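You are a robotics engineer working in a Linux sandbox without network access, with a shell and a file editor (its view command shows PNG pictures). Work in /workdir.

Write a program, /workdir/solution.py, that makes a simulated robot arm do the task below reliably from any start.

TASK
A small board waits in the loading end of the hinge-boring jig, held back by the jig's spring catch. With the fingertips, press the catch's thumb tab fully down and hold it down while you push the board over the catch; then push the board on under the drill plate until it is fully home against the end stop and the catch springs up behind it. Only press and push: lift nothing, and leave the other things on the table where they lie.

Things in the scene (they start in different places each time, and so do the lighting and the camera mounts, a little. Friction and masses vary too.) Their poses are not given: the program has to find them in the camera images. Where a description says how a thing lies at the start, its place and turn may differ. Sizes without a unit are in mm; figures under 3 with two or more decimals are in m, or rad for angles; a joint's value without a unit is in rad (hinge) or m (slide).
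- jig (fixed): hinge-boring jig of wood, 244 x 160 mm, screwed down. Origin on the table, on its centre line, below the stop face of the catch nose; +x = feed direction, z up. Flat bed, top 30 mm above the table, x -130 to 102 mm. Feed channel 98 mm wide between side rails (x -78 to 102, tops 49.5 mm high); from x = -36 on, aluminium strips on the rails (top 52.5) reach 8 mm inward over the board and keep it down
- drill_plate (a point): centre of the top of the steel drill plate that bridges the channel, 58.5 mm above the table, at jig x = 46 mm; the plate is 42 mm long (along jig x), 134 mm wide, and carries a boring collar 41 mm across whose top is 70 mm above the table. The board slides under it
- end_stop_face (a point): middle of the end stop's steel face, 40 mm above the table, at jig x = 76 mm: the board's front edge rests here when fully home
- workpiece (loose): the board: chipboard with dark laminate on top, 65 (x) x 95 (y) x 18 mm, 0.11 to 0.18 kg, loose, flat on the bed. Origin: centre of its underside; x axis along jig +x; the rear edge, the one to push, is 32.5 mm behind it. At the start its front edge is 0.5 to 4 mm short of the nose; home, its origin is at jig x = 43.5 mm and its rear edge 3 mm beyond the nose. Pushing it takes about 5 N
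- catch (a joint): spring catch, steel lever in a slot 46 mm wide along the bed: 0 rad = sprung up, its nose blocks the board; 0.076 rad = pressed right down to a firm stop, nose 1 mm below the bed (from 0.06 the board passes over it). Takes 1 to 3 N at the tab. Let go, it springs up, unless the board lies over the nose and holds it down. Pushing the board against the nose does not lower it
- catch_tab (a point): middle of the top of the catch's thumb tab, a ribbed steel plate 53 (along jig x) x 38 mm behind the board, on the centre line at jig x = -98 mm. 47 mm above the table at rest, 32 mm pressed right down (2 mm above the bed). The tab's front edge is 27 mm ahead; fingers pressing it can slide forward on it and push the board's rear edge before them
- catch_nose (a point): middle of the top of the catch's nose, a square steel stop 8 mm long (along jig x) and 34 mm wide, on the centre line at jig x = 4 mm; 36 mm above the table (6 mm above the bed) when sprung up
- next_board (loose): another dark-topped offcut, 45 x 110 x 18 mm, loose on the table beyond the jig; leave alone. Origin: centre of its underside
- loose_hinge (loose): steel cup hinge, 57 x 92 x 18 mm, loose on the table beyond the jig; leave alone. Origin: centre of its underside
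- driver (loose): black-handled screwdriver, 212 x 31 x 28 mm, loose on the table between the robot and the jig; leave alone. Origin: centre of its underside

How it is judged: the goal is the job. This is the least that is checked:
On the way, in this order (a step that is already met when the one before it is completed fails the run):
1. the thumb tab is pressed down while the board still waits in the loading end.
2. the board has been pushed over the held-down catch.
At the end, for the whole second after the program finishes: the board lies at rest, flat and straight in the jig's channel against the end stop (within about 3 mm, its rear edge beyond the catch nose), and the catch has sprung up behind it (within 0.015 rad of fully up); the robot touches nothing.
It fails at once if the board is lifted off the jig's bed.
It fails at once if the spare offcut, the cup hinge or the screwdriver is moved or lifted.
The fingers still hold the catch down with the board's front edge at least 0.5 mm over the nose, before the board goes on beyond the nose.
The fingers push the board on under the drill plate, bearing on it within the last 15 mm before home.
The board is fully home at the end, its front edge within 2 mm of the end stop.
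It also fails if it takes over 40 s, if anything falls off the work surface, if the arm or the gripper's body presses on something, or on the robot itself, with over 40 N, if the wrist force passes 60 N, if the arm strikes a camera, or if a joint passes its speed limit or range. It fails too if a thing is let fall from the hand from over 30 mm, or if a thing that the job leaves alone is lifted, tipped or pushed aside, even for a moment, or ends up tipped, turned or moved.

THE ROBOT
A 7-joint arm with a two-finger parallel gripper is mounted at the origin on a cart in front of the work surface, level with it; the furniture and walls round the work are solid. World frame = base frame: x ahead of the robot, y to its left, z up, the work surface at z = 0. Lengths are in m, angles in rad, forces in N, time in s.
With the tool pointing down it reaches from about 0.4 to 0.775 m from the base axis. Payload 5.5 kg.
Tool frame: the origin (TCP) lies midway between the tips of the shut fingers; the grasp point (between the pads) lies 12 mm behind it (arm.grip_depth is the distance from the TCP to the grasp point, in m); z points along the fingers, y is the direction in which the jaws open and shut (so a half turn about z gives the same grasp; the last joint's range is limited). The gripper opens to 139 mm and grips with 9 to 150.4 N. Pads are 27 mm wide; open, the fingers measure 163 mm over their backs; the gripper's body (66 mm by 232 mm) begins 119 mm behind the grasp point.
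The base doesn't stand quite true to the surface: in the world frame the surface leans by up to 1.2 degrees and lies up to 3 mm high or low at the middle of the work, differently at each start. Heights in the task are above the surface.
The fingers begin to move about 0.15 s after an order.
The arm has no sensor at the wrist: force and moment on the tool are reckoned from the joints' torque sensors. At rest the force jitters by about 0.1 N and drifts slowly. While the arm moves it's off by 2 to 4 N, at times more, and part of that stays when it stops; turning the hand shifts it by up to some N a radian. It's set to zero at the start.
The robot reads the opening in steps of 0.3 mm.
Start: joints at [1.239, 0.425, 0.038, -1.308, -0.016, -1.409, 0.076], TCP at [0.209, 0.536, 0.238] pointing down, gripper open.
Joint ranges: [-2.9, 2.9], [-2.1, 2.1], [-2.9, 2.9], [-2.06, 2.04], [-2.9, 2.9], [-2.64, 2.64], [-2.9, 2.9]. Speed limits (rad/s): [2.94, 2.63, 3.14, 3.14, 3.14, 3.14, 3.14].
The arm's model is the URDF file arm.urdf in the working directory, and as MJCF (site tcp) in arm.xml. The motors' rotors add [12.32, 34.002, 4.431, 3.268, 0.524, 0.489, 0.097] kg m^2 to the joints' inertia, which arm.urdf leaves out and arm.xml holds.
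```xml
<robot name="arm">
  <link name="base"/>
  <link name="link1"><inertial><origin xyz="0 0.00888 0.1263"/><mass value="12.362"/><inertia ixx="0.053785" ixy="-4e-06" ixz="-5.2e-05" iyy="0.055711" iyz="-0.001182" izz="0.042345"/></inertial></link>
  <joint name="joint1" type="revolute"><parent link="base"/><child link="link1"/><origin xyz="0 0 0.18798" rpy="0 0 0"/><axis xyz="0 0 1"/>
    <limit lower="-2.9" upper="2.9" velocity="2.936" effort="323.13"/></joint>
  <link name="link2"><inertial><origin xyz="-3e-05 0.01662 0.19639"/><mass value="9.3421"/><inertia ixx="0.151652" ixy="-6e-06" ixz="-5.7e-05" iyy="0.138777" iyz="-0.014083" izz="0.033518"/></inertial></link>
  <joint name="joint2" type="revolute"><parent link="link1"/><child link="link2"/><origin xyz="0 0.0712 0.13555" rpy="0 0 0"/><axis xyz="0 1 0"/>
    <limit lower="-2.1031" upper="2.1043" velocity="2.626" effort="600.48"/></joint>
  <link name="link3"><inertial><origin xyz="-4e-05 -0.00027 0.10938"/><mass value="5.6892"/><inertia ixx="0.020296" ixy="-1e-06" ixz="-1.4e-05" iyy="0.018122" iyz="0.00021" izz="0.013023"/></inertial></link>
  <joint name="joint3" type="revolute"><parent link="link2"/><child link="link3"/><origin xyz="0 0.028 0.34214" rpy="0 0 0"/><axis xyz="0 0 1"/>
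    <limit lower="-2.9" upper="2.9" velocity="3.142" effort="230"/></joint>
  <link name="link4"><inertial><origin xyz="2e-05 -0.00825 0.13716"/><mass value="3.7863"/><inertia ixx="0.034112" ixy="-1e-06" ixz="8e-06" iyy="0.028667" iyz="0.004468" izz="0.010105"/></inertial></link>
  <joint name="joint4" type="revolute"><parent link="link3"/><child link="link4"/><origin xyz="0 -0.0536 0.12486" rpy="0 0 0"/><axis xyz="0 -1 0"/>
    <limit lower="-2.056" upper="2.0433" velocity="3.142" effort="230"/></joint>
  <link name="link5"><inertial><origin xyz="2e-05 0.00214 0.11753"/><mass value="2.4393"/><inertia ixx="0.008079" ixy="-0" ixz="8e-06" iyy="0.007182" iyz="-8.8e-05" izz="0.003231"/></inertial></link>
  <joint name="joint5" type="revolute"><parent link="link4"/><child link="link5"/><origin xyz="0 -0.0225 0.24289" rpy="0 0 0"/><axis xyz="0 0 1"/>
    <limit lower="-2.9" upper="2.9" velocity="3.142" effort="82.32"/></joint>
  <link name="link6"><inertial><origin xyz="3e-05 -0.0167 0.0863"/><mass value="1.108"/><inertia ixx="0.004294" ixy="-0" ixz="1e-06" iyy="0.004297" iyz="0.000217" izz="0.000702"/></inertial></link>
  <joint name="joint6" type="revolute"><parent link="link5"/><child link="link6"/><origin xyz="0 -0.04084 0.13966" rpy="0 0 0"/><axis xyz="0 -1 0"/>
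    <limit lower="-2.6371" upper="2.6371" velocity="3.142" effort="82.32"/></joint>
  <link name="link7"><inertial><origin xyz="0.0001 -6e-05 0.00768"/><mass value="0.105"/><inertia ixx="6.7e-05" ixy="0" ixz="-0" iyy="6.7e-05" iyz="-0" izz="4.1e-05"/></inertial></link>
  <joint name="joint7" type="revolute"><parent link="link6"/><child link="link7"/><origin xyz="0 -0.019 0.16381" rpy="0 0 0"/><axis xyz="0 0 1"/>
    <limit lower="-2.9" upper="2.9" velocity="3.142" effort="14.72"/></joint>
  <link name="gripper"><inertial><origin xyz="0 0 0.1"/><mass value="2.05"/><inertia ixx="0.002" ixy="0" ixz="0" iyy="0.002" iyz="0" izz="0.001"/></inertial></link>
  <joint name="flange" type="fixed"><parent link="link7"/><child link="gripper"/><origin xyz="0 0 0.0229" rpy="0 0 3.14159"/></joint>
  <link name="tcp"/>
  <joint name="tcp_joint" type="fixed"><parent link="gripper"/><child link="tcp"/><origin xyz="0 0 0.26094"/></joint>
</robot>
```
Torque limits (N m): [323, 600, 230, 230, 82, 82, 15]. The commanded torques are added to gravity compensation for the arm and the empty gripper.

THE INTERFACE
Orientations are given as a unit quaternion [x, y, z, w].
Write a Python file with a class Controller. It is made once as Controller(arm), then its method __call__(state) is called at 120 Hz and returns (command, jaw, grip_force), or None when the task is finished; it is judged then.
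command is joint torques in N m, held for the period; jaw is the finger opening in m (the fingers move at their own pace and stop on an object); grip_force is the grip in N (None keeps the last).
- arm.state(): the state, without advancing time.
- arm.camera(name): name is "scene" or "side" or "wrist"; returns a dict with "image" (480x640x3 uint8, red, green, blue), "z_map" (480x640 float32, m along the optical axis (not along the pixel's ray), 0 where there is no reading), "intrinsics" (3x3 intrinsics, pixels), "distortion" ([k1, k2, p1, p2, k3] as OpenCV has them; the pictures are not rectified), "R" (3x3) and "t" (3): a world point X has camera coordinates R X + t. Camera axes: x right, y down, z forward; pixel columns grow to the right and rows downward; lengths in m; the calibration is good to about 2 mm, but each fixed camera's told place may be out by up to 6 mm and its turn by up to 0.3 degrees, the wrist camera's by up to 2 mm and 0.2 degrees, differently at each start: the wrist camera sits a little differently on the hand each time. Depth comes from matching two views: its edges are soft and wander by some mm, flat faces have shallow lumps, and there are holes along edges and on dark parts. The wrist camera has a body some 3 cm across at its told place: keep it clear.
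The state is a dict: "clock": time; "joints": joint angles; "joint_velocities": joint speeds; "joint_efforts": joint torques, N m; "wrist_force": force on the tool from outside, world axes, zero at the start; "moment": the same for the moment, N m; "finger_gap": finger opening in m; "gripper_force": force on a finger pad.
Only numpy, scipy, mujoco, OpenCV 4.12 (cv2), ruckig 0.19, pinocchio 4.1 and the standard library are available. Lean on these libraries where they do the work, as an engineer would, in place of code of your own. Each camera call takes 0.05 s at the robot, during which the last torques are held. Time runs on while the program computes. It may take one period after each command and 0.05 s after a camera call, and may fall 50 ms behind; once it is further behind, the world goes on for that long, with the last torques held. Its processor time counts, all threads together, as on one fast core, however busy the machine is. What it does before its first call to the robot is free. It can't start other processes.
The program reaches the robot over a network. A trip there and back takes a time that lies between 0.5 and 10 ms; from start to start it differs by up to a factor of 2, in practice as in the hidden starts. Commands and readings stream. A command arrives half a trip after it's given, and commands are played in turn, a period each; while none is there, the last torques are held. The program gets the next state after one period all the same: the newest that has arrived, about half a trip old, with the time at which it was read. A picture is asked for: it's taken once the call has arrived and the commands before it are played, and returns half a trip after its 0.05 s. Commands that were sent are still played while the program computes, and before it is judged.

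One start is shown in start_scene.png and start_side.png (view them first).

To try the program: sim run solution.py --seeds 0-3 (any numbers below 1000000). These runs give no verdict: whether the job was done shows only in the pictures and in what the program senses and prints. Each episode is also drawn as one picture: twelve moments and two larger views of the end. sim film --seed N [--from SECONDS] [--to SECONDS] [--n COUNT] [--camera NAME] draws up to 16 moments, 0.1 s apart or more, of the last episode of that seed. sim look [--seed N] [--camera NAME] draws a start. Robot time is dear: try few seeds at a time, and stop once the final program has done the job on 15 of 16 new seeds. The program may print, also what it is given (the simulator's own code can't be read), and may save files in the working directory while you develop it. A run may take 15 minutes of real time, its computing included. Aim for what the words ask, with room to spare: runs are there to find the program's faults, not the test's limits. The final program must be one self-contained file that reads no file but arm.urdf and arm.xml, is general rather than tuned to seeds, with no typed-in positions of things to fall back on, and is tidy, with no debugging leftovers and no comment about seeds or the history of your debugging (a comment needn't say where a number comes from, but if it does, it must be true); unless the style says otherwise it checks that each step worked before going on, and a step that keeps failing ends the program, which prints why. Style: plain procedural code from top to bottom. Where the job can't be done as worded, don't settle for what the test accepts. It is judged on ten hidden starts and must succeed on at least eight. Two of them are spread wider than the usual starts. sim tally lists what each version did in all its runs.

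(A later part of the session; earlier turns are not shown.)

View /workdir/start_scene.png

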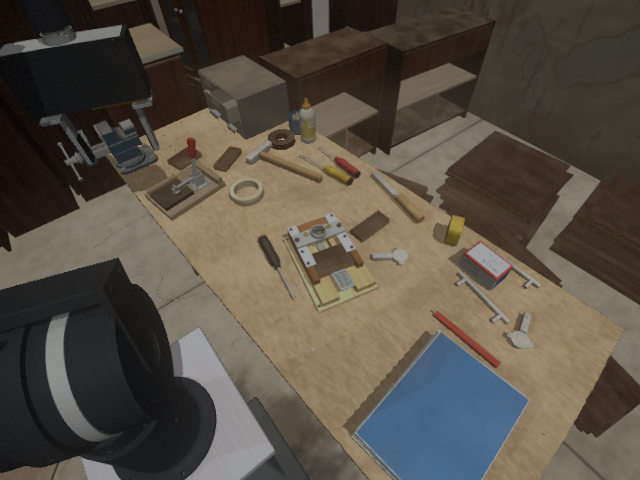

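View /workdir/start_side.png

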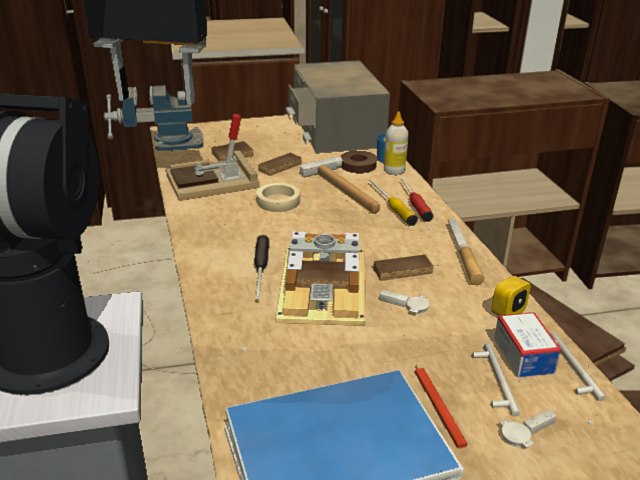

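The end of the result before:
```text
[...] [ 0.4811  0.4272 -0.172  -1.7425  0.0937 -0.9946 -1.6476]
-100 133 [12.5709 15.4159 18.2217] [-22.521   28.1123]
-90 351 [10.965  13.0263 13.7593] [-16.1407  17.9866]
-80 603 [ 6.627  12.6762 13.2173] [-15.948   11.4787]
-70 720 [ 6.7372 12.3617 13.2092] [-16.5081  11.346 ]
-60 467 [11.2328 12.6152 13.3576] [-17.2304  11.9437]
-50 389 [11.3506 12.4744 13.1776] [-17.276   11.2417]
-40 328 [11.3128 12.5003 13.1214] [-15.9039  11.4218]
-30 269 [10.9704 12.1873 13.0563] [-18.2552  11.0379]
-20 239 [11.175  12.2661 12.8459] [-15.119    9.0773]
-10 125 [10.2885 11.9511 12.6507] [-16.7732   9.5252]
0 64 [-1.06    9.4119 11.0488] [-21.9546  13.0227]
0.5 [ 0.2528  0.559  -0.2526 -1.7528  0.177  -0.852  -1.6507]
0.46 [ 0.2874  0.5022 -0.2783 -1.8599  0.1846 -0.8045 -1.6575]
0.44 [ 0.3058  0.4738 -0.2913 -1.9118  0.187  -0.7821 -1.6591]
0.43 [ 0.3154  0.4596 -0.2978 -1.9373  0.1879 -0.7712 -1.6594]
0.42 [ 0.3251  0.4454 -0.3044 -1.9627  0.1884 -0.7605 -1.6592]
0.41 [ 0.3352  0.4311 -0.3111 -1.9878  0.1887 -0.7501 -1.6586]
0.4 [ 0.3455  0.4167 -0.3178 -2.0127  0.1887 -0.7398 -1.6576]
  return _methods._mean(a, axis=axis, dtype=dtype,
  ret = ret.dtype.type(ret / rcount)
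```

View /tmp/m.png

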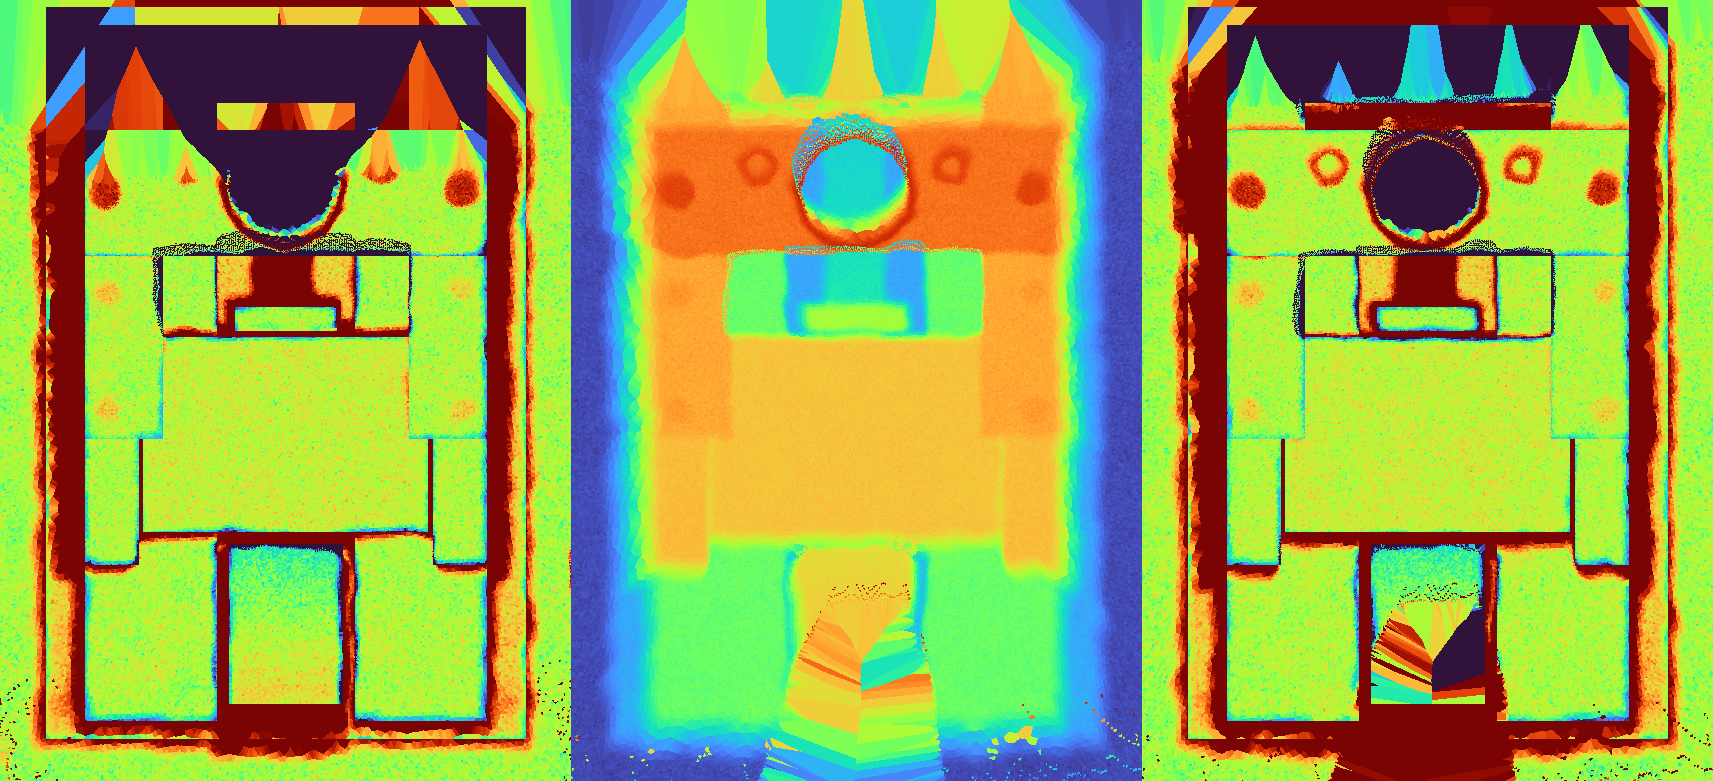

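```bash
cd /workdir; cat > solution.py <<'E'
"""Feed a board into the hinge-boring jig, past its spring catch.

The jig is found by matching its known relief to depth pictures. The shut fingers
press the thumb tab to its stop, slide along it to push the board over the nose,
then rise above the nose's height and push the board on to the end stop.

Jig coordinates are in mm, world coordinates in m. Steps that take time are
generators which yield one robot command per period.
"""
from types import SimpleNamespace

import cv2
import mujoco
import numpy as np
import ruckig
from scipy import ndimage, optimize
from scipy.spatial.transform import Rotation

DT = 1 / 120
MM = 1e-3
TRIES = 3
GIVE_UP_TIME = 36.0

# Arm and gripper.
KP, KD, KI = 320.0, 28.0, 1200.0                           # joint gains per unit inertia
FRICTION = np.array([3.0, 7.0, 2.0, 1.8, 0.7, 0.9, 0.15])  # share of joint friction fed forward, N m
JOINT_MARGIN = 0.015
OPEN, SHUT, GRIP = 0.139, 0.0, 40.0
TOOL_DOWN = np.diag([1.0, -1.0, -1.0])                     # tool axes in the jig frame
NEAR_REACH = 0.41                                          # nearer than this, the hand has to lean
HAND_LENGTH = 0.45                                         # from the wrist joint to the TCP

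# Jig and fingertip geometry, mm.
BOARD_LENGTH, BOARD_TOP = 65.0, 48.0
TAB_UP, TAB_DOWN, TAB_FRONT = 47.0, 32.0, -71.0
NOSE_TOP = 36.0
END_STOP = 76.0
HALF_PAD = 13.5
PRESS_X = -94.0                                            # TCP: pads wholly on the tab
OVER_X = TAB_FRONT + HALF_PAD - 8.0                        # TCP: 8 mm of the pads still on the tab
HOME_X = END_STOP - BOARD_LENGTH - HALF_PAD                # TCP: board against the end stop
PUSH_RISE = NOSE_TOP - TAB_DOWN + 3.5                      # lets the nose spring up under the fingers
VIEW = (-120.0, 0.0, 115.0)                                # TCP: the wrist camera sees tab and plate
CLEAR_Z, TRAVEL_Z = 90.0, 235.0

# Forces, N.
HOLD_FORCE = 9.0
SEAT_FORCE = 17.0
JAM_FORCE = 32.0

# The loaded jig seen from above, as blocks: x from, x to, |y| from, |y| to, top.
JIG_BLOCKS = [
    (-136, 108, 0, 80, 12),              # base
    (-130, 102, 23, 67, 30),             # bed
    (-78, 102, 49, 67, 49.5),            # rails
    (-36, 102, 41, 67, 52.5),            # strips
    (END_STOP, 102, 0, 49, 49.5),        # end stop
    (25, 67, 0, 67, 58.5),               # drill plate
    (TAB_FRONT, 102, 0, 10, 22),         # lever
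    (-125, TAB_FRONT, 0, 19, TAB_UP),    # tab
    (0, 8, 0, 17, NOSE_TOP),             # nose
    (-67, -2, 0, 49, BOARD_TOP),         # board
]


class StepFailed(Exception):
    """A step could not be done; the message says why."""


# ---------------------------------------------------------------- seeing

def point_cloud(shot, stride=1):
    """World points of a depth picture."""
    depth = shot["z_map"]
    rows, cols = (stride * i for i in np.nonzero(depth[::stride, ::stride] > 0))
    pixels = np.c_[cols, rows].astype(float)[:, None]
    rays = cv2.undistortPoints(pixels, np.asarray(shot["intrinsics"]), np.asarray(shot["distortion"]))[:, 0]
    return (np.c_[rays, np.ones(len(rays))] * depth[rows, cols, None] - shot["t"]) @ shot["R"]


def fit_table(points):
    """(a, b, c) of the work surface z = a x + b y + c."""
    reach = np.hypot(points[:, 0], points[:, 1])
    points = points[(reach > 0.3) & (reach < 0.9) & (abs(points[:, 2]) < 0.03)]
    design = np.c_[points[:, :2], np.ones(len(points))]
    plane = np.array([0, 0, np.median(points[:, 2])])
    for band in (15, 10, 6, 4, 3, 2):
        near = abs(design @ plane - points[:, 2]) < band * MM
        plane = np.linalg.lstsq(design[near], points[near, 2], rcond=None)[0]
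    return plane


def frame_on_table(plane, x, y, yaw):
    up = np.array([-plane[0], -plane[1], 1.0])
    up /= np.linalg.norm(up)
    left = np.cross(up, [np.cos(yaw), np.sin(yaw), 0])
    left /= np.linalg.norm(left)
    origin = np.array([x, y, plane @ [x, y, 1]])
    return SimpleNamespace(origin=origin, axes=np.c_[np.cross(left, up), left, up], yaw=yaw)


def in_jig(jig, points):
    return (points - jig.origin) @ jig.axes / MM


def in_world(jig, point):
    return jig.origin + jig.axes @ point * MM


def jig_height(x, y):
    """Height of the jig's model at jig coordinates x, y."""
    height = np.zeros(x.shape, np.float32)
    for x0, x1, y0, y1, top in JIG_BLOCKS:
        inside = (x >= x0) & (x <= x1) & (abs(y) >= y0) & (abs(y) <= y1)
        height[inside] = np.maximum(height[inside], top)
    return height


def search_jig(shot):
    """Match the jig's relief all over the table, at every turn. Returns its frame and the rms misfit, mm."""
    points = point_cloud(shot)
    plane = fit_table(points)
    height = (points[:, 2] - points[:, :2] @ plane[:2] - plane[2]) / MM

    cell, corner, shape, half = 5 * MM, np.array([0.1, -0.7]), (170, 280), 34
    index = np.round((points[:, :2] - corner) / cell).astype(int)
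    keep = ((index >= 0) & (index < shape)).all(1) & (height > -15) & (height < 150)
    flat = np.ravel_multi_index(index[keep].T, shape)
    count = np.bincount(flat, minlength=np.prod(shape)).reshape(shape)
    total = np.bincount(flat, height[keep], np.prod(shape)).reshape(shape)
    seen = (count > 0).astype(np.float32)
    relief = (total / np.maximum(count, 1)).astype(np.float32)

    u, v = np.mgrid[-half:half + 1, -half:half + 1] * cell / MM
    matches = []
    for yaw in np.radians(np.arange(0, 360, 5)):
        x, y = u * np.cos(yaw) + v * np.sin(yaw), v * np.cos(yaw) - u * np.sin(yaw)
        model = cv2.GaussianBlur(jig_height(x, y), (0, 0), 0.8)
        mask = ((x > -155) & (x < 125) & (abs(y) < 95)).astype(np.float32)
        pairs = (seen, mask), (relief ** 2, mask), (relief, model), (seen, model ** 2)
        cells, relief_sq, cross, model_sq = (cv2.matchTemplate(a, b * mask, cv2.TM_CCORR) for a, b in pairs)
        cost = (relief_sq - 2 * cross + model_sq) / np.maximum(cells, 1)
        cost[cells < 0.55 * mask.sum()] = np.inf
        spot = np.unravel_index(cost.argmin(), cost.shape)
        matches.append((cost[spot], *(corner + (np.array(spot) + half) * cell), yaw))
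    cost, *pose = min(matches)
    return frame_on_table(plane, *pose), np.sqrt(cost)


def refine_jig(shot, jig):
    """Fit the jig's relief to a close view. Returns its frame and the share of points that agree."""
    points = point_cloud(shot, 2)
    x, y, z = in_jig(jig, points).T
    plane = fit_table(points[((abs(y) > 95) | (x < -150)) & (abs(z) < 15)])
    points = points[(x > -150) & (x < 110) & (abs(y) < 90) & (z < 75)]
    grid = np.mgrid[-180:150, -120:120] + 0.5
    model = jig_height(*grid)

    def frame(pose):
        return frame_on_table(plane, pose[0] * MM, pose[1] * MM, np.radians(pose[2]))

    def misfit(pose, surface):
        local = in_jig(frame(pose), points)
        return local[:, 2] - ndimage.map_coordinates(surface, (local[:, :2] - grid[:, 0, 0]).T, order=1)

    pose = np.r_[jig.origin[:2] / MM, np.degrees(jig.yaw)]
    for blur in (5.0, 1.5):
        fit = optimize.least_squares(misfit, pose, args=(cv2.GaussianBlur(model, (0, 0), blur),),
                                     loss="soft_l1", f_scale=2, max_nfev=15, ftol=1e-4)
        pose = fit.x
    return frame(pose), np.mean(abs(fit.fun) < 3)


def survey(shot, jig):
    """Height of the tab's middle and jig x of the board's rear edge, in mm; nan for what is not seen."""
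    x, y, z = in_jig(jig, point_cloud(shot)).T
    on_tab = (abs(x + 98) < 15) & (abs(y) < 13) & (z < 60)
    on_board = (x > -80) & (x < 24) & (abs(y) > 25) & (abs(y) < 36) & (abs(z - BOARD_TOP) < 2.5)
    tab = np.median(z[on_tab]) if on_tab.sum() > 50 else np.nan
    rear = np.sort(x[on_board])[15] if on_board.sum() > 50 else np.nan
    return tab, rear


# ---------------------------------------------------------------- moving

def kinematics(bot, joints):
    """The TCP's place, turn and Jacobian."""
    bot.data.qpos[:] = joints
    mujoco.mj_kinematics(bot.model, bot.data)
    mujoco.mj_comPos(bot.model, bot.data)
    jacobian = np.zeros((6, 7))
    mujoco.mj_jacSite(bot.model, bot.data, jacobian[:3], jacobian[3:], 0)
    return bot.data.site_xpos[0].copy(), bot.data.site_xmat[0].reshape(3, 3).copy(), jacobian


def fingertip(bot):
    """The measured TCP in jig coordinates."""
    return in_jig(bot.jig, kinematics(bot, bot.state["joints"])[0])


def push_force(bot):
    return (bot.force_zero - bot.force) @ bot.jig.axes[:, 0]


def press_force(bot):
    return (bot.force - bot.force_zero) @ bot.jig.axes[:, 2]


def restart_servo(bot):
    """Make the arm's present pose the reference."""
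    bot.q_ref = np.array(bot.state["joints"])
    bot.v_ref, bot.integral, bot.give = np.zeros(7), np.zeros(7), np.zeros(3)
    bot.place, bot.turn, _ = kinematics(bot, bot.q_ref)


def servo(bot, place, turn):
    """The computed-torque command that tracks a TCP pose, shifted by bot.give."""
    q = bot.q_ref.copy()
    for _ in range(2):
        at, facing, jacobian = kinematics(bot, q)
        inverse = np.linalg.solve(jacobian @ jacobian.T + 1e-5 * np.eye(6), jacobian).T
        q += inverse @ np.r_[place - at, Rotation.from_matrix(turn @ facing.T).as_rotvec()]
    low, high = bot.model.jnt_range.T
    if np.any((q < low + JOINT_MARGIN) | (q > high - JOINT_MARGIN)):
        raise StepFailed("the move would take a joint out of its range")

    v = (q - bot.q_ref) / DT
    error = bot.q_ref + inverse[:, :3] @ bot.give - bot.state["joints"]
    bot.integral += error * DT
    bot.data.qpos[:], bot.data.qvel[:] = bot.state["joints"], v
    bot.data.qacc[:] = ((v - bot.v_ref) / DT + KP * error + KI * bot.integral
                        + KD * (bot.v_ref - bot.state["joint_velocities"]))
    mujoco.mj_inverse(bot.model, bot.data)
    bot.q_ref, bot.v_ref, bot.place, bot.turn = q, v, place, turn
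    return bot.data.qfrc_inverse + FRICTION * np.tanh(v / 0.004), bot.jaw, GRIP


def pause(bot, seconds):
    for _ in range(round(seconds / DT)):
        yield servo(bot, bot.place, bot.turn)


def working_turn(jig):
    """Fingers down, jaws across the channel. Near the base the hand leans outward to spare the elbow's range."""
    reach = min(np.hypot(*in_world(jig, (x, 0, 0))[:2]) for x in np.linspace(PRESS_X, HOME_X, 5))
    lean = np.clip((NEAR_REACH - reach) / HAND_LENGTH, 0, 0.12) * np.sign(-jig.origin @ jig.axes[:, 1])
    return jig.axes @ Rotation.from_euler("x", lean).as_matrix() @ TOOL_DOWN


def move(bot, goal, speed, until=None, pressing=False):
    """Move the TCP straight to a point of the jig frame at up to speed mm/s.

    Stops early, and returns True, once until() holds. With pressing, the height
    gives a little either way to keep HOLD_FORCE on the tab.
    """
    place, turn = bot.place, bot.turn
    shift = in_world(bot.jig, goal) - place
    spin = Rotation.from_matrix(working_turn(bot.jig) @ turn.T).as_rotvec()
    length = max(np.linalg.norm(shift) / MM, 400 * np.linalg.norm(spin), 0.1)
    limits, profile = ruckig.InputParameter(1), ruckig.Trajectory(1)
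    limits.current_position, limits.target_position = [0.0], [length]
    limits.max_velocity, limits.max_acceleration, limits.max_jerk = [speed], [min(6 * speed, 600)], [2500]
    ruckig.Ruckig(1).calculate(limits, profile)

    for t in np.arange(DT, profile.duration + DT, DT):
        if bot.state["clock"] > bot.deadline:
            raise StepFailed("time ran out")
        if until and until():
            return True
        if pressing:
            up = bot.jig.axes[:, 2]
            rise = 0.8 * MM * (press_force(bot) - HOLD_FORCE) * DT
            bot.give = up * np.clip(bot.give @ up + rise, -2 * MM, 2 * MM)
        share = profile.at_time(min(t, profile.duration))[0][0] / length
        yield servo(bot, place + share * shift, Rotation.from_rotvec(share * spin).as_matrix() @ turn)
    return False


def zero_force(bot):
    """Settle, and take the present reading as no contact."""
    yield from pause(bot, 0.25)
    bot.force_zero = bot.force.copy()


def back_off(bot, z):
    """Draw back from the board's edge before rising to z, so that friction cannot lift the board."""
    x, y, height = in_jig(bot.jig, bot.place)
    x = min(x, fingertip(bot)[0]) - 3
    yield from move(bot, (x, y, height), 15)
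    yield from pause(bot, 0.15)
    bot.give = np.zeros(3)
    yield from move(bot, (x, y, z), np.clip(2 * (z - height), 15, 100))


def look(bot, read):
    """Return read(picture, jig) for a wrist picture from above the jig."""
    bot.jaw = OPEN
    yield from move(bot, VIEW, 200)
    yield from pause(bot, 0.3)
    yield np.zeros(7), bot.jaw, GRIP  # gravity compensation holds the arm while the program computes
    result = read(bot.arm.camera("wrist"), bot.jig)
    yield np.zeros(7), bot.jaw, GRIP
    restart_servo(bot)
    return result


def approach(bot, x, z):
    """Shut the fingers and come down on the jig's centre line."""
    bot.jaw = SHUT
    yield from move(bot, (x, 0, CLEAR_Z), 150)
    for _ in range(round(3 / DT)):
        if bot.state["finger_gap"] < 2 * MM:
            break
        yield from pause(bot, DT)
    else:
        raise StepFailed("the fingers did not shut")
    yield from zero_force(bot)
    if (yield from move(bot, (x, 0, z), 50, until=lambda: press_force(bot) > HOLD_FORCE)):
        raise StepFailed("the fingers met something on their way down")
    yield from zero_force(bot)


# ---------------------------------------------------------------- the job

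def find_jig(bot):
    for name in ("scene", "side") * TRIES:
        jig, misfit = search_jig(bot.arm.camera(name))
        yield np.zeros(7), bot.jaw, GRIP
        if misfit < 13:
            break
    else:
        raise StepFailed("the fixed cameras show nothing shaped like the jig")

    bot.jig = jig
    restart_servo(bot)
    yield from move(bot, (*VIEW[:2], TRAVEL_Z), 350)
    for _ in range(TRIES):
        bot.jig, agreement = yield from look(bot, refine_jig)
        if agreement > 0.6:
            print(f"jig at {bot.jig.origin.round(3)}, {np.degrees(bot.jig.yaw):.0f} deg, {agreement:.0%} fit")
            return
    raise StepFailed("the wrist camera's view does not fit the jig")


def press_tab(bot):
    """Press the tab to its firm stop. Returns the fingertips' height there."""
    def firm():
        return press_force(bot) > HOLD_FORCE

    for _ in range(TRIES):
        yield from approach(bot, PRESS_X, TAB_UP + 7)
        yield from move(bot, (PRESS_X, 0, TAB_DOWN + 4), 20, until=firm)
        stopped = yield from move(bot, (PRESS_X, 0, TAB_DOWN - 6), 4, until=firm)
        height = fingertip(bot)[2]
        if stopped and abs(height - TAB_DOWN) < 4.5:
            print(f"tab pressed to its stop at z = {height:.1f} mm")
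            return height
        yield from back_off(bot, CLEAR_Z)
    raise StepFailed(f"the tab's stop was not felt where it should be (fingertips at z = {height:.1f} mm)")


def push_over_catch(bot):
    """Slide along the held-down tab until the board covers the nose. Returns the pressed tab's height."""
    for _ in range(TRIES):
        tab_height = yield from press_tab(bot)
        goal = (OVER_X, 0, in_jig(bot.jig, bot.place)[2])
        jammed = yield from move(bot, goal, 14, until=lambda: push_force(bot) > JAM_FORCE, pressing=True)
        x, _, z = fingertip(bot)
        if not jammed and x > OVER_X - 4 and abs(z - tab_height) < 2:
            print(f"board pushed over the nose, tab held at z = {z:.1f} mm with {press_force(bot):.0f} N")
            return tab_height
        yield from back_off(bot, CLEAR_Z)
    raise StepFailed(f"the board does not pass over the catch (fingertips at x = {x:.1f}, z = {z:.1f} mm)")


def push_home(bot, height):
    """Push the board to the end stop, withdraw, and see that it is home with the catch up."""
    yield from back_off(bot, height)
    yield from zero_force(bot)
    for attempt in range(TRIES):
        seat_force = SEAT_FORCE + 5 * attempt
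        yield from move(bot, (HOME_X - 5, 0, height), 30, until=lambda: push_force(bot) > JAM_FORCE)
        seated = yield from move(bot, (HOME_X + 12, 0, height), 7, until=lambda: push_force(bot) > seat_force)
        x = fingertip(bot)[0]
        yield from back_off(bot, CLEAR_Z)
        tab, rear = yield from look(bot, survey)
        short = END_STOP - BOARD_LENGTH - rear
        print(f"board short of home by {HOME_X - x:.1f} mm (felt), {short:.1f} mm (seen); tab at z = {tab:.1f} mm")
        if seated and abs(short) < 2 and abs(tab - TAB_UP) < 2.5:
            return
        if attempt < TRIES - 1:
            yield from approach(bot, np.fmin(x, rear - HALF_PAD) - 7, height)
    raise StepFailed("the board is not home with the catch up behind it")


def job(bot):
    try:
        yield from find_jig(bot)
        tab_height = yield from push_over_catch(bot)
        yield from push_home(bot, tab_height + PUSH_RISE)
        print("done: the board is home and the catch is up")
    except StepFailed as reason:
        print(f"stopped: {reason}")
        if bot.jig is not None and fingertip(bot)[2] < CLEAR_Z:
            bot.deadline = np.inf
            try:
                yield from back_off(bot, CLEAR_Z)
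            except StepFailed as reason:
                print(f"could not withdraw: {reason}")


class Controller:
    def __init__(self, arm):
        cv2.setNumThreads(1)
        model = mujoco.MjModel.from_xml_path("arm.xml")
        model.opt.gravity[:] = 0  # the robot compensates gravity itself
        model.opt.disableflags |= mujoco.mjtDisableBit.mjDSBL_CONSTRAINT
        self.bot = SimpleNamespace(arm=arm, model=model, data=mujoco.MjData(model), jaw=OPEN, jig=None,
                                   force=np.zeros(3), force_zero=np.zeros(3), deadline=GIVE_UP_TIME)
        self.steps = job(self.bot)

    def __call__(self, state):
        self.bot.state = state
        self.bot.force += 0.4 * (state["wrist_force"] - self.bot.force)
        return next(self.steps, None)
E
cat > /tmp/wrap.py <<'E'

import pickle, os
_C=Controller
class _Arm:
    def __init__(s,a): s.a=a; s.shots=[]
    def camera(s,n): c=s.a.camera(n); s.shots.append(c); return c
class Controller(_C):
    def __init__(s,arm): _C.__init__(s,_Arm(arm)); s.L=[]
    def __call__(s,st):
        r=_C.__call__(s,st); b=s.bot
        if b.jig is not None: s.L.append(np.r_[st['clock'],fingertip(b),in_jig(b.jig,b.place),(b.force-b.force_zero)@b.jig.axes,b.give[2]/MM,st['finger_gap']/MM,st['joints']])
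        if r is None: pickle.dump((b.arm.shots,np.array(s.L),b.jig),open(f'/workdir/data/r{len(os.listdir("/workdir/data"))}_{int(b.jig.origin[1]*1000)}.pkl','wb'))
        return r
E
cat solution.py /tmp/wrap.py > dev.py; sim run dev.py --seeds 3
cat > /tmp/d.py <<'E'
import pickle,sys,numpy as np
np.set_printoptions(precision=1,suppress=True,linewidth=200,threshold=99999)
S,L,j=pickle.load(open(sys.argv[1],'rb'));print(L[L[:,3]<60][::12,:12])
E
python /tmp/d.py data/r3_*.pkl
```

```text
seed 3: ran (22.21 s, 0.3 s of it while the program computed)
  peaks (forces smoothed over 0.04 s; joint_speed as a share of its limit): {'wrist_N': 17.73, 'joint_speed': 0.4}
  printed:
    jig at [ 0.438  0.033 -0.001], 93 deg, 82% fit
    tab pressed to its stop at z = 28.3 mm
    board pushed over the nose, tab held at z = 28.4 mm with 9 N
    board short of home by -1.0 mm (felt), -1.3 mm (seen); tab at z = 46.8 mm
    done: the board is home and the catch is up
seed 3 drawn, picture: /workdir/pics/film_4_3.png
1 run
[[  6.4 -94.1   0.   59.7 -94.   -0.   59.3  -0.   -0.    1.4   0.    0.5]
 [  6.5 -94.    0.1  55.4 -94.   -0.   55.4  -0.1   0.3   1.4   0.    0.5]
 [  6.6 -94.   -0.   54.  -94.   -0.   54.    0.2   0.4   1.7   0.    0.5]
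 [  6.7 -94.   -0.   54.  -94.   -0.   54.    0.3   0.4   2.3   0.    0.5]
 [  6.8 -94.1  -0.   54.  -94.   -0.   54.    0.4   0.3   2.3   0.    0.5]
 [  6.9 -94.1  -0.   54.  -94.   -0.   54.    0.3   0.4   2.3   0.    0.5]
 [  7.  -94.1   0.   53.9 -94.   -0.   53.6   0.   -0.    0.4   0.    0.5]
 [  7.1 -94.    0.1  52.4 -94.   -0.   52.1  -0.5   0.    0.4   0.    0.5]
 [  7.2 -93.9  -0.   50.3 -94.   -0.   50.1  -1.    0.   -0.2   0.    0.5]
 [  7.3 -93.9   0.   48.3 -94.   -0.   48.1  -1.1  -0.5  -0.4   0.    0.5]
 [  7.4 -94.    0.   46.3 -94.   -0.   46.1  -1.2   0.3  -0.8   0.    0.5]
 [  7.5 -94.   -0.   44.3 -94.    0.   44.1  -1.    0.8  -0.6   0.    0.5]
 [  7.6 -94.3  -0.   42.4 -94.   -0.   42.1  -1.8   0.5   0.    0.    0.5]
 [  7.7 -94.6  -0.   40.4 -94.   -0.   40.1  -2.5   0.2   0.5   0.    0.5]
 [  7.8 -94.8  -0.   38.5 -94.   -0.   38.1  -2.8   0.3   0.9   0.    0.5]
 [  7.9 -94.9  -0.1  36.7 -94.   -0.   36.5  -3.    0.3   0.6   0.    0.5]
 [  8.  -94.8  -0.1  36.1 -94.    0.   36.   -3.1   0.3   0.7   0.    0.5]
 [  8.1 -94.8  -0.1  36.1 -94.   -0.   35.9  -2.9   0.3   1.    0.    0.5]
 [  8.2 -94.7  -0.1  35.9 -94.   -0.   35.6  -3.3   0.1   1.    0.    0.5]
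 [  8.3 -94.3  -0.1  35.4 -94.   -0.   35.2  -3.4   0.1   0.8   0.    0.5]
 [  8.4 -94.2  -0.2  34.9 -94.    0.   34.8  -3.7   0.    0.9   0.    0.5]
 [  8.5 -94.2  -0.2  34.5 -94.   -0.   34.4  -3.7  -0.    0.9   0.    0.5]
 [  8.6 -94.1  -0.2  34.1 -94.    0.   34.   -3.8   0.1   0.6   0.    0.5]
 [  8.7 -94.1  -0.2  33.7 -94.   -0.   33.6  -3.6  -0.    0.6   0.    0.5]
 [  8.8 -94.2  -0.2  33.3 -94.    0.   33.2  -3.3  -0.    0.7   0.    0.5]
 [  8.9 -94.1  -0.2  32.9 -94.   -0.   32.8  -3.4  -0.1   0.7   0.    0.5]
 [  9.  -94.2  -0.2  32.5 -94.    0.   32.4  -3.4  -0.1   0.8   0.    0.5]
 [  9.1 -94.2  -0.2  32.1 -94.    0.   32.   -3.2  -0.1   0.8   0.    0.5]
 [  9.2 -94.1  -0.2  31.7 -94.   -0.   31.6  -3.6  -0.    0.9   0.    0.5]
 [  9.3 -94.2  -0.1  31.3 -94.    0.   31.2  -3.6   0.1   1.2   0.    0.5]
 [  9.4 -94.2  -0.1  30.9 -94.   -0.   30.8  -3.5   0.2   1.2   0.    0.5]
 [  9.5 -94.1  -0.1  30.5 -94.    0.   30.4  -3.6   0.2   1.1   0.    0.5]
 [  9.6 -94.1  -0.1  30.1 -94.   -0.   30.   -3.8  -0.    1.4   0.    0.5]
 [  9.7 -94.1  -0.1  29.7 -94.    0.   29.6  -3.8  -0.    1.4   0.    0.5]
 [  9.8 -94.2  -0.1  29.3 -94.   -0.   29.2  -3.9  -0.    1.8   0.    0.5]
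 [  9.9 -94.2  -0.1  29.  -94.   -0.   28.8  -3.7   0.2   3.5   0.    0.5]
 [ 10.  -94.2  -0.1  28.6 -94.    0.   28.4  -3.7   0.1   6.6   0.    0.5]
 [ 10.1 -94.2  -0.1  28.3 -94.    0.   28.1  -3.3   0.2   9.2   0.    0.5]
 [ 10.2 -94.2  -0.1  28.3 -93.6  -0.   28.1  -4.9   0.2   9.8   0.    0.5]
 [ 10.3 -94.1  -0.2  28.2 -92.5  -0.   28.1 -11.7   1.1  10.9   0.2   0.5]
 [ 10.4 -94.   -0.2  28.3 -91.1  -0.   28.1 -14.    1.5  10.6   0.3   0.5]
 [ 10.5 -92.5  -0.3  28.5 -89.7   0.   28.1 -12.3   1.5   9.    0.4   0.5]
 [ 10.6 -90.6  -0.3  28.6 -88.3  -0.   28.1 -11.5   1.    8.4   0.3   0.5]
 [ 10.7 -89.   -0.3  28.6 -86.9  -0.   28.1 -11.7   0.6   8.4   0.3   0.5]
 [ 10.8 -87.4  -0.2  28.5 -85.5  -0.   28.1 -12.5   0.3   8.4   0.2   0.5]
 [ 10.9 -85.7  -0.2  28.5 -84.1   0.   28.1 -13.1   0.4   9.7   0.2   0.5]
 [ 11.  -84.   -0.1  28.5 -82.7  -0.   28.1 -13.1   0.6   9.8   0.3   0.5]
 [ 11.1 -82.2  -0.1  28.5 -81.3  -0.   28.1 -13.2   0.5   9.8   0.4   0.5]
 [ 11.2 -80.4  -0.   28.5 -79.9   0.   28.1 -13.4  -0.1   9.1   0.4   0.5]
 [ 11.3 -78.7  -0.   28.5 -78.5   0.   28.1 -13.1   0.2   8.8   0.4   0.5]
 [ 11.4 -77.2   0.1  28.5 -77.1  -0.   28.1 -13.2   0.1   8.5   0.4   0.5]
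 [ 11.5 -75.8   0.1  28.5 -75.7   0.   28.1 -13.2   0.2   8.5   0.4   0.5]
 [ 11.6 -74.4   0.2  28.5 -74.3   0.   28.1 -13.4  -0.    9.    0.3   0.5]
 [ 11.7 -73.    0.2  28.4 -72.9   0.   28.1 -13.6   0.6   9.7   0.4   0.5]
 [ 11.8 -71.7   0.3  28.4 -71.5  -0.   28.1 -13.7   0.8   8.8   0.4   0.5]
 [ 11.9 -70.2   0.3  28.4 -70.1   0.   28.1 -14.    1.    9.4   0.4   0.5]
 [ 12.  -68.8   0.3  28.4 -68.7   0.   28.1 -13.4   0.3   8.6   0.4   0.5]
 [ 12.1 -67.4   0.3  28.4 -67.3   0.   28.1 -13.8   0.8   9.6   0.4   0.5]
 [ 12.2 -66.    0.3  28.4 -66.    0.   28.1 -13.3   0.5   8.5   0.4   0.5]
 [ 12.3 -65.4   0.3  28.4 -65.5   0.   28.1 -13.6   1.1   9.3   0.4   0.5]
 [ 12.4 -65.4   0.3  28.4 -65.6   0.   28.1 -13.5   1.1   9.2   0.4   0.5]
 [ 12.5 -65.4   0.3  28.4 -66.5   0.   28.1  -9.5   0.6   9.3   0.4   0.5]
 [ 12.6 -65.5   0.2  28.2 -67.9   0.   28.1  -5.6   0.6  10.8   0.4   0.5]
 [ 12.7 -65.5   0.2  28.1 -68.5   0.   28.1  -3.3   0.8  11.5   0.4   0.5]
 [ 12.8 -65.5   0.2  28.1 -68.5   0.   28.1  -3.4   1.2  11.8   0.4   0.5]
 [ 12.9 -65.5   0.2  28.1 -68.5   0.   28.1  -3.4   1.   11.7   0.    0.5]
 [ 13.  -65.6   0.2  28.1 -68.5   0.   28.4  -1.2   1.9  11.2   0.    0.5]
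 [ 13.1 -65.5   0.2  28.7 -68.5   0.   29.7   0.7   1.7   5.5   0.    0.5]
 [ 13.2 -65.4   0.2  29.9 -68.5   0.   31.3   1.    1.6  -0.4   0.    0.5]
 [ 13.3 -65.5   0.2  31.5 -68.5   0.   32.8   1.7   1.4  -1.2   0.    0.5]
 [ 13.4 -66.5  -0.1  33.5 -68.5   0.   34.4   0.6   0.8  -3.1   0.    0.5]
 [ 13.5 -68.4  -0.6  35.1 -68.5   0.   35.6  -0.5   0.3  -2.7   0.    0.5]
 [ 13.6 -68.7  -0.6  35.6 -68.5   0.   35.8   0.    0.4  -2.9   0.    0.5]
 [ 13.7 -68.7  -0.6  35.6 -68.5   0.   35.8   0.2   0.2  -2.9   0.    0.5]
 [ 13.8 -68.7  -0.6  35.6 -68.5   0.   35.8   0.1   0.2  -2.9   0.    0.5]
 [ 13.9 -68.7  -0.6  35.6 -68.4   0.   35.8  -0.1  -0.   -0.    0.    0.5]
 [ 14.  -67.7  -0.8  35.7 -67.3   0.   35.8  -0.2   0.1   0.3   0.    0.5]
 [ 14.1 -65.1  -1.3  36.1 -64.6   0.   35.8  -0.2   0.4   0.6   0.    0.5]
 [ 14.2 -62.4  -1.6  36.4 -61.6   0.   35.8  -1.8   0.4   1.1   0.    0.5]
 [ 14.3 -59.3  -1.3  36.3 -58.6   0.   35.8  -1.8  -0.1   1.4   0.    0.5]
 [ 14.4 -56.1  -0.8  36.1 -55.6   0.   35.8  -2.3  -0.3   1.7   0.    0.5]
 [ 14.5 -52.9  -0.4  36.  -52.6   0.   35.8  -2.9  -0.3   2.    0.    0.5]
 [ 14.6 -49.8  -0.1  35.9 -49.6   0.   35.8  -2.3   0.6   2.2   0.    0.5]
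 [ 14.7 -46.7   0.1  35.9 -46.6   0.   35.8  -2.5   0.7   1.8   0.    0.5]
 [ 14.8 -43.9   0.1  36.  -43.6   0.   35.8  -3.2  -0.4  -1.2   0.    0.5]
 [ 14.9 -41.2   0.1  36.  -40.6   0.   35.8  -4.5  -2.   -1.7   0.    0.5]
 [ 15.  -38.1   0.2  36.  -37.6   0.   35.8  -4.1  -2.3  -1.2   0.    0.5]
 [ 15.1 -35.    0.3  36.1 -34.6   0.   35.8  -4.6  -1.8  -0.4   0.    0.5]
 [ 15.2 -31.9   0.4  36.1 -31.6   0.   35.8  -4.5  -2.3   0.7   0.    0.5]
 [ 15.3 -28.9   0.6  36.  -28.6  -0.   35.8  -4.1  -2.2   2.1   0.    0.5]
 [ 15.4 -25.8   0.8  36.  -25.6  -0.   35.8  -3.9  -2.2   2.3   0.    0.5]
 [ 15.5 -22.7   1.   35.9 -22.6  -0.   35.8  -4.3  -1.8   2.    0.    0.5]
 [ 15.6 -19.7   1.2  35.8 -19.6  -0.   35.8  -4.2  -2.2   1.8   0.    0.5]
 [ 15.7 -16.7   1.2  35.9 -16.6  -0.   35.8  -3.7  -2.    2.2   0.    0.5]
 [ 15.8 -13.7   1.2  35.9 -13.6  -0.   35.8  -3.8  -2.8   1.6   0.    0.5]
 [ 15.9 -10.7   1.2  35.8 -10.6  -0.   35.8  -4.   -2.4   2.8   0.    0.5]
 [ 16.   -8.    1.2  35.8  -8.2  -0.   35.8  -3.4  -1.7   4.    0.    0.5]
 [ 16.1  -7.2   1.2  35.8  -7.5  -0.   35.8  -3.9  -1.3   3.2   0.    0.5]
 [ 16.2  -7.2   1.2  35.9  -7.4  -0.   35.8  -3.9  -1.1   2.8   0.    0.5]
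 [ 16.3  -6.8   1.1  35.8  -6.9  -0.   35.8  -3.9  -0.6   4.1   0.    0.5]
 [ 16.4  -6.1   0.8  35.8  -6.2  -0.   35.8  -3.8  -0.3   3.8   0.    0.5]
 [ 16.5  -5.4   0.6  35.8  -5.5  -0.   35.8  -2.5  -0.4   2.5   0.    0.5]
 [ 16.6  -4.7   0.2  35.8  -4.8  -0.   35.8  -1.9  -0.3   1.8   0.    0.5]
 [ 16.7  -4.    0.   35.8  -4.1  -0.   35.8  -2.   -0.1   1.8   0.    0.5]
 [ 16.8  -3.3  -0.   35.8  -3.4  -0.   35.8  -2.3   0.1   1.7   0.    0.5]
 [ 16.9  -2.6   0.   35.8  -2.7   0.   35.8  -2.3   0.4   1.5   0.    0.5]
 [ 17.   -1.9   0.   35.8  -2.   -0.   35.8  -1.8   0.5   1.7   0.    0.5]
 [ 17.1  -1.6  -0.   35.9  -1.3  -0.   35.8  -5.1   1.    1.    0.    0.5]
 [ 17.2  -1.6   0.   36.   -0.6  -0.   35.8  -6.8   0.3   1.1   0.    0.5]
 [ 17.3  -1.6  -0.   36.1   0.1  -0.   35.8  -8.3   0.5   1.1   0.    0.5]
 [ 17.4  -1.6  -0.   36.2   0.8  -0.   35.8 -10.7   0.8   1.    0.    0.5]
 [ 17.5  -1.6  -0.   36.2   1.5   0.   35.8 -13.1   0.6   1.    0.    0.5]
 [ 17.6  -1.5  -0.1  36.3   2.2  -0.   35.8 -16.2   0.9   0.8   0.    0.5]
 [ 17.7  -1.6  -0.1  36.4   2.2  -0.   35.8 -14.3   0.5   1.    0.    0.5]
 [ 17.8  -1.6  -0.   36.3   1.2  -0.   35.8 -11.5   1.    1.    0.    0.5]
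 [ 17.9  -1.6   0.   36.1  -0.2  -0.   35.8  -9.7   1.7   1.    0.    0.5]
 [ 18.   -1.6  -0.   35.8  -1.7  -0.   35.8  -7.7   1.6   1.5   0.    0.5]
 [ 18.1  -1.6  -0.1  35.6  -3.2  -0.   35.8  -5.1   1.8   5.8   0.    0.5]
 [ 18.2  -1.7  -0.2  35.4  -4.3  -0.   35.8  -3.1   0.4   4.1   0.    0.5]
 [ 18.3  -1.7  -0.2  35.4  -4.5  -0.   35.8  -2.7   0.1   3.7   0.    0.5]
 [ 18.4  -1.7  -0.2  35.4  -4.5  -0.   35.8  -2.6   0.    3.8   0.    0.5]
 [ 18.5  -1.7  -0.2  35.4  -4.5  -0.   35.9  -2.7   0.1   3.7   0.    0.5]
 [ 18.6  -2.   -1.1  36.4  -4.5  -0.   37.5  -1.   -0.5   1.1   0.    0.5]
 [ 18.7  -2.7  -2.   41.4  -4.5  -0.   42.9  -0.2  -0.9   0.1   0.    0.5]
 [ 18.8  -3.5  -1.6  50.5  -4.5  -0.   51.7  -0.2  -0.2   0.6   0.    0.5]]
```

View /workdir/pics/film_4_3.png

```bash
cd /workdir; sim film --seed 3 --from 7 --to 19 --n 12 --camera wrist
```

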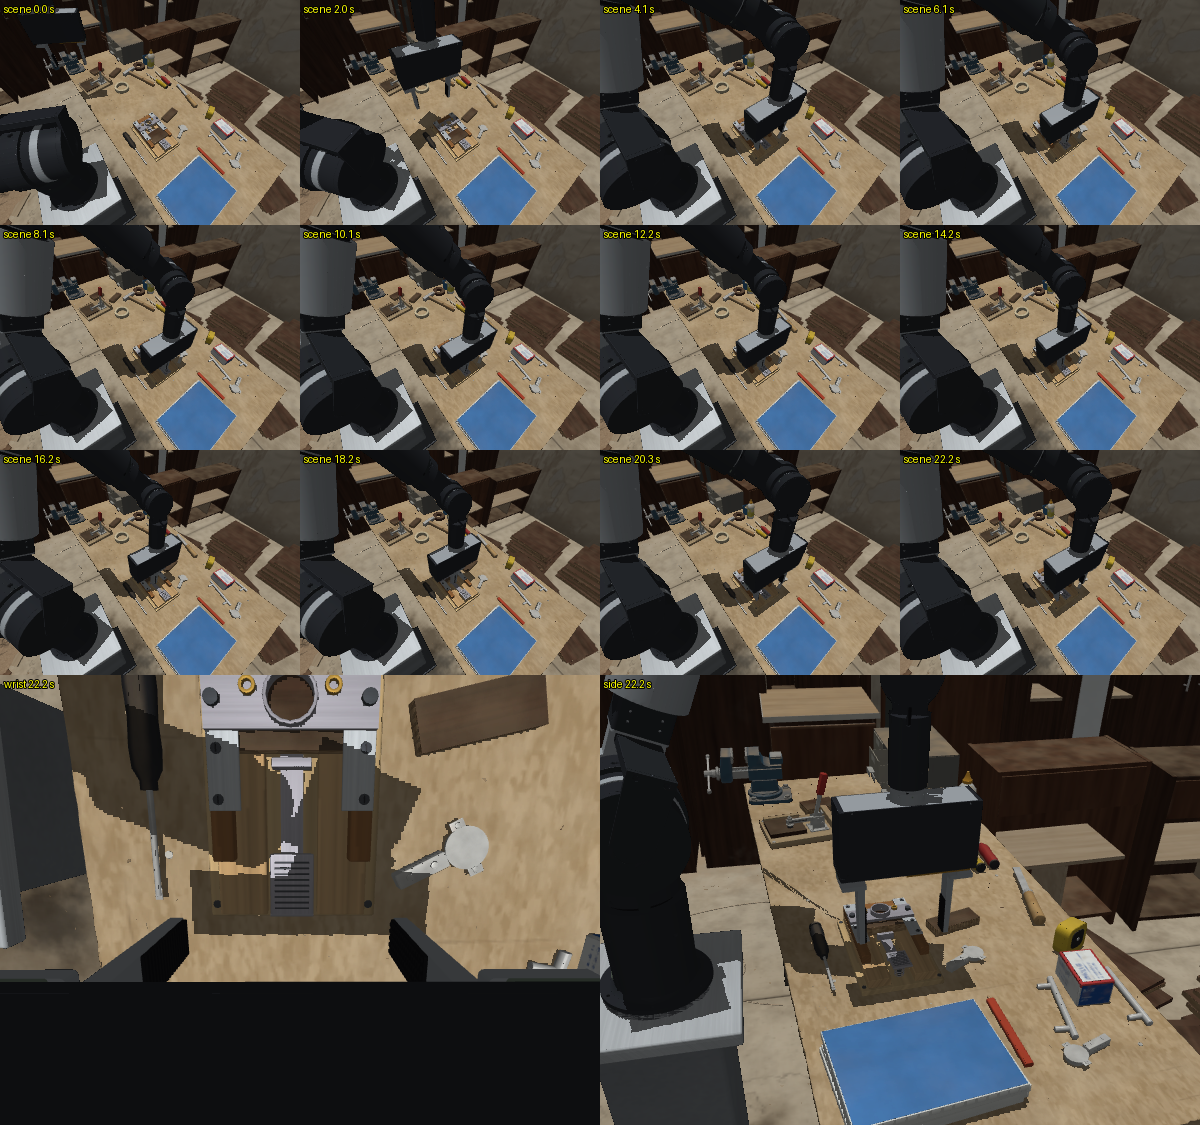

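```text
picture: /workdir/pics/part_0_3.png
```

View /workdir/pics/part_0_3.png

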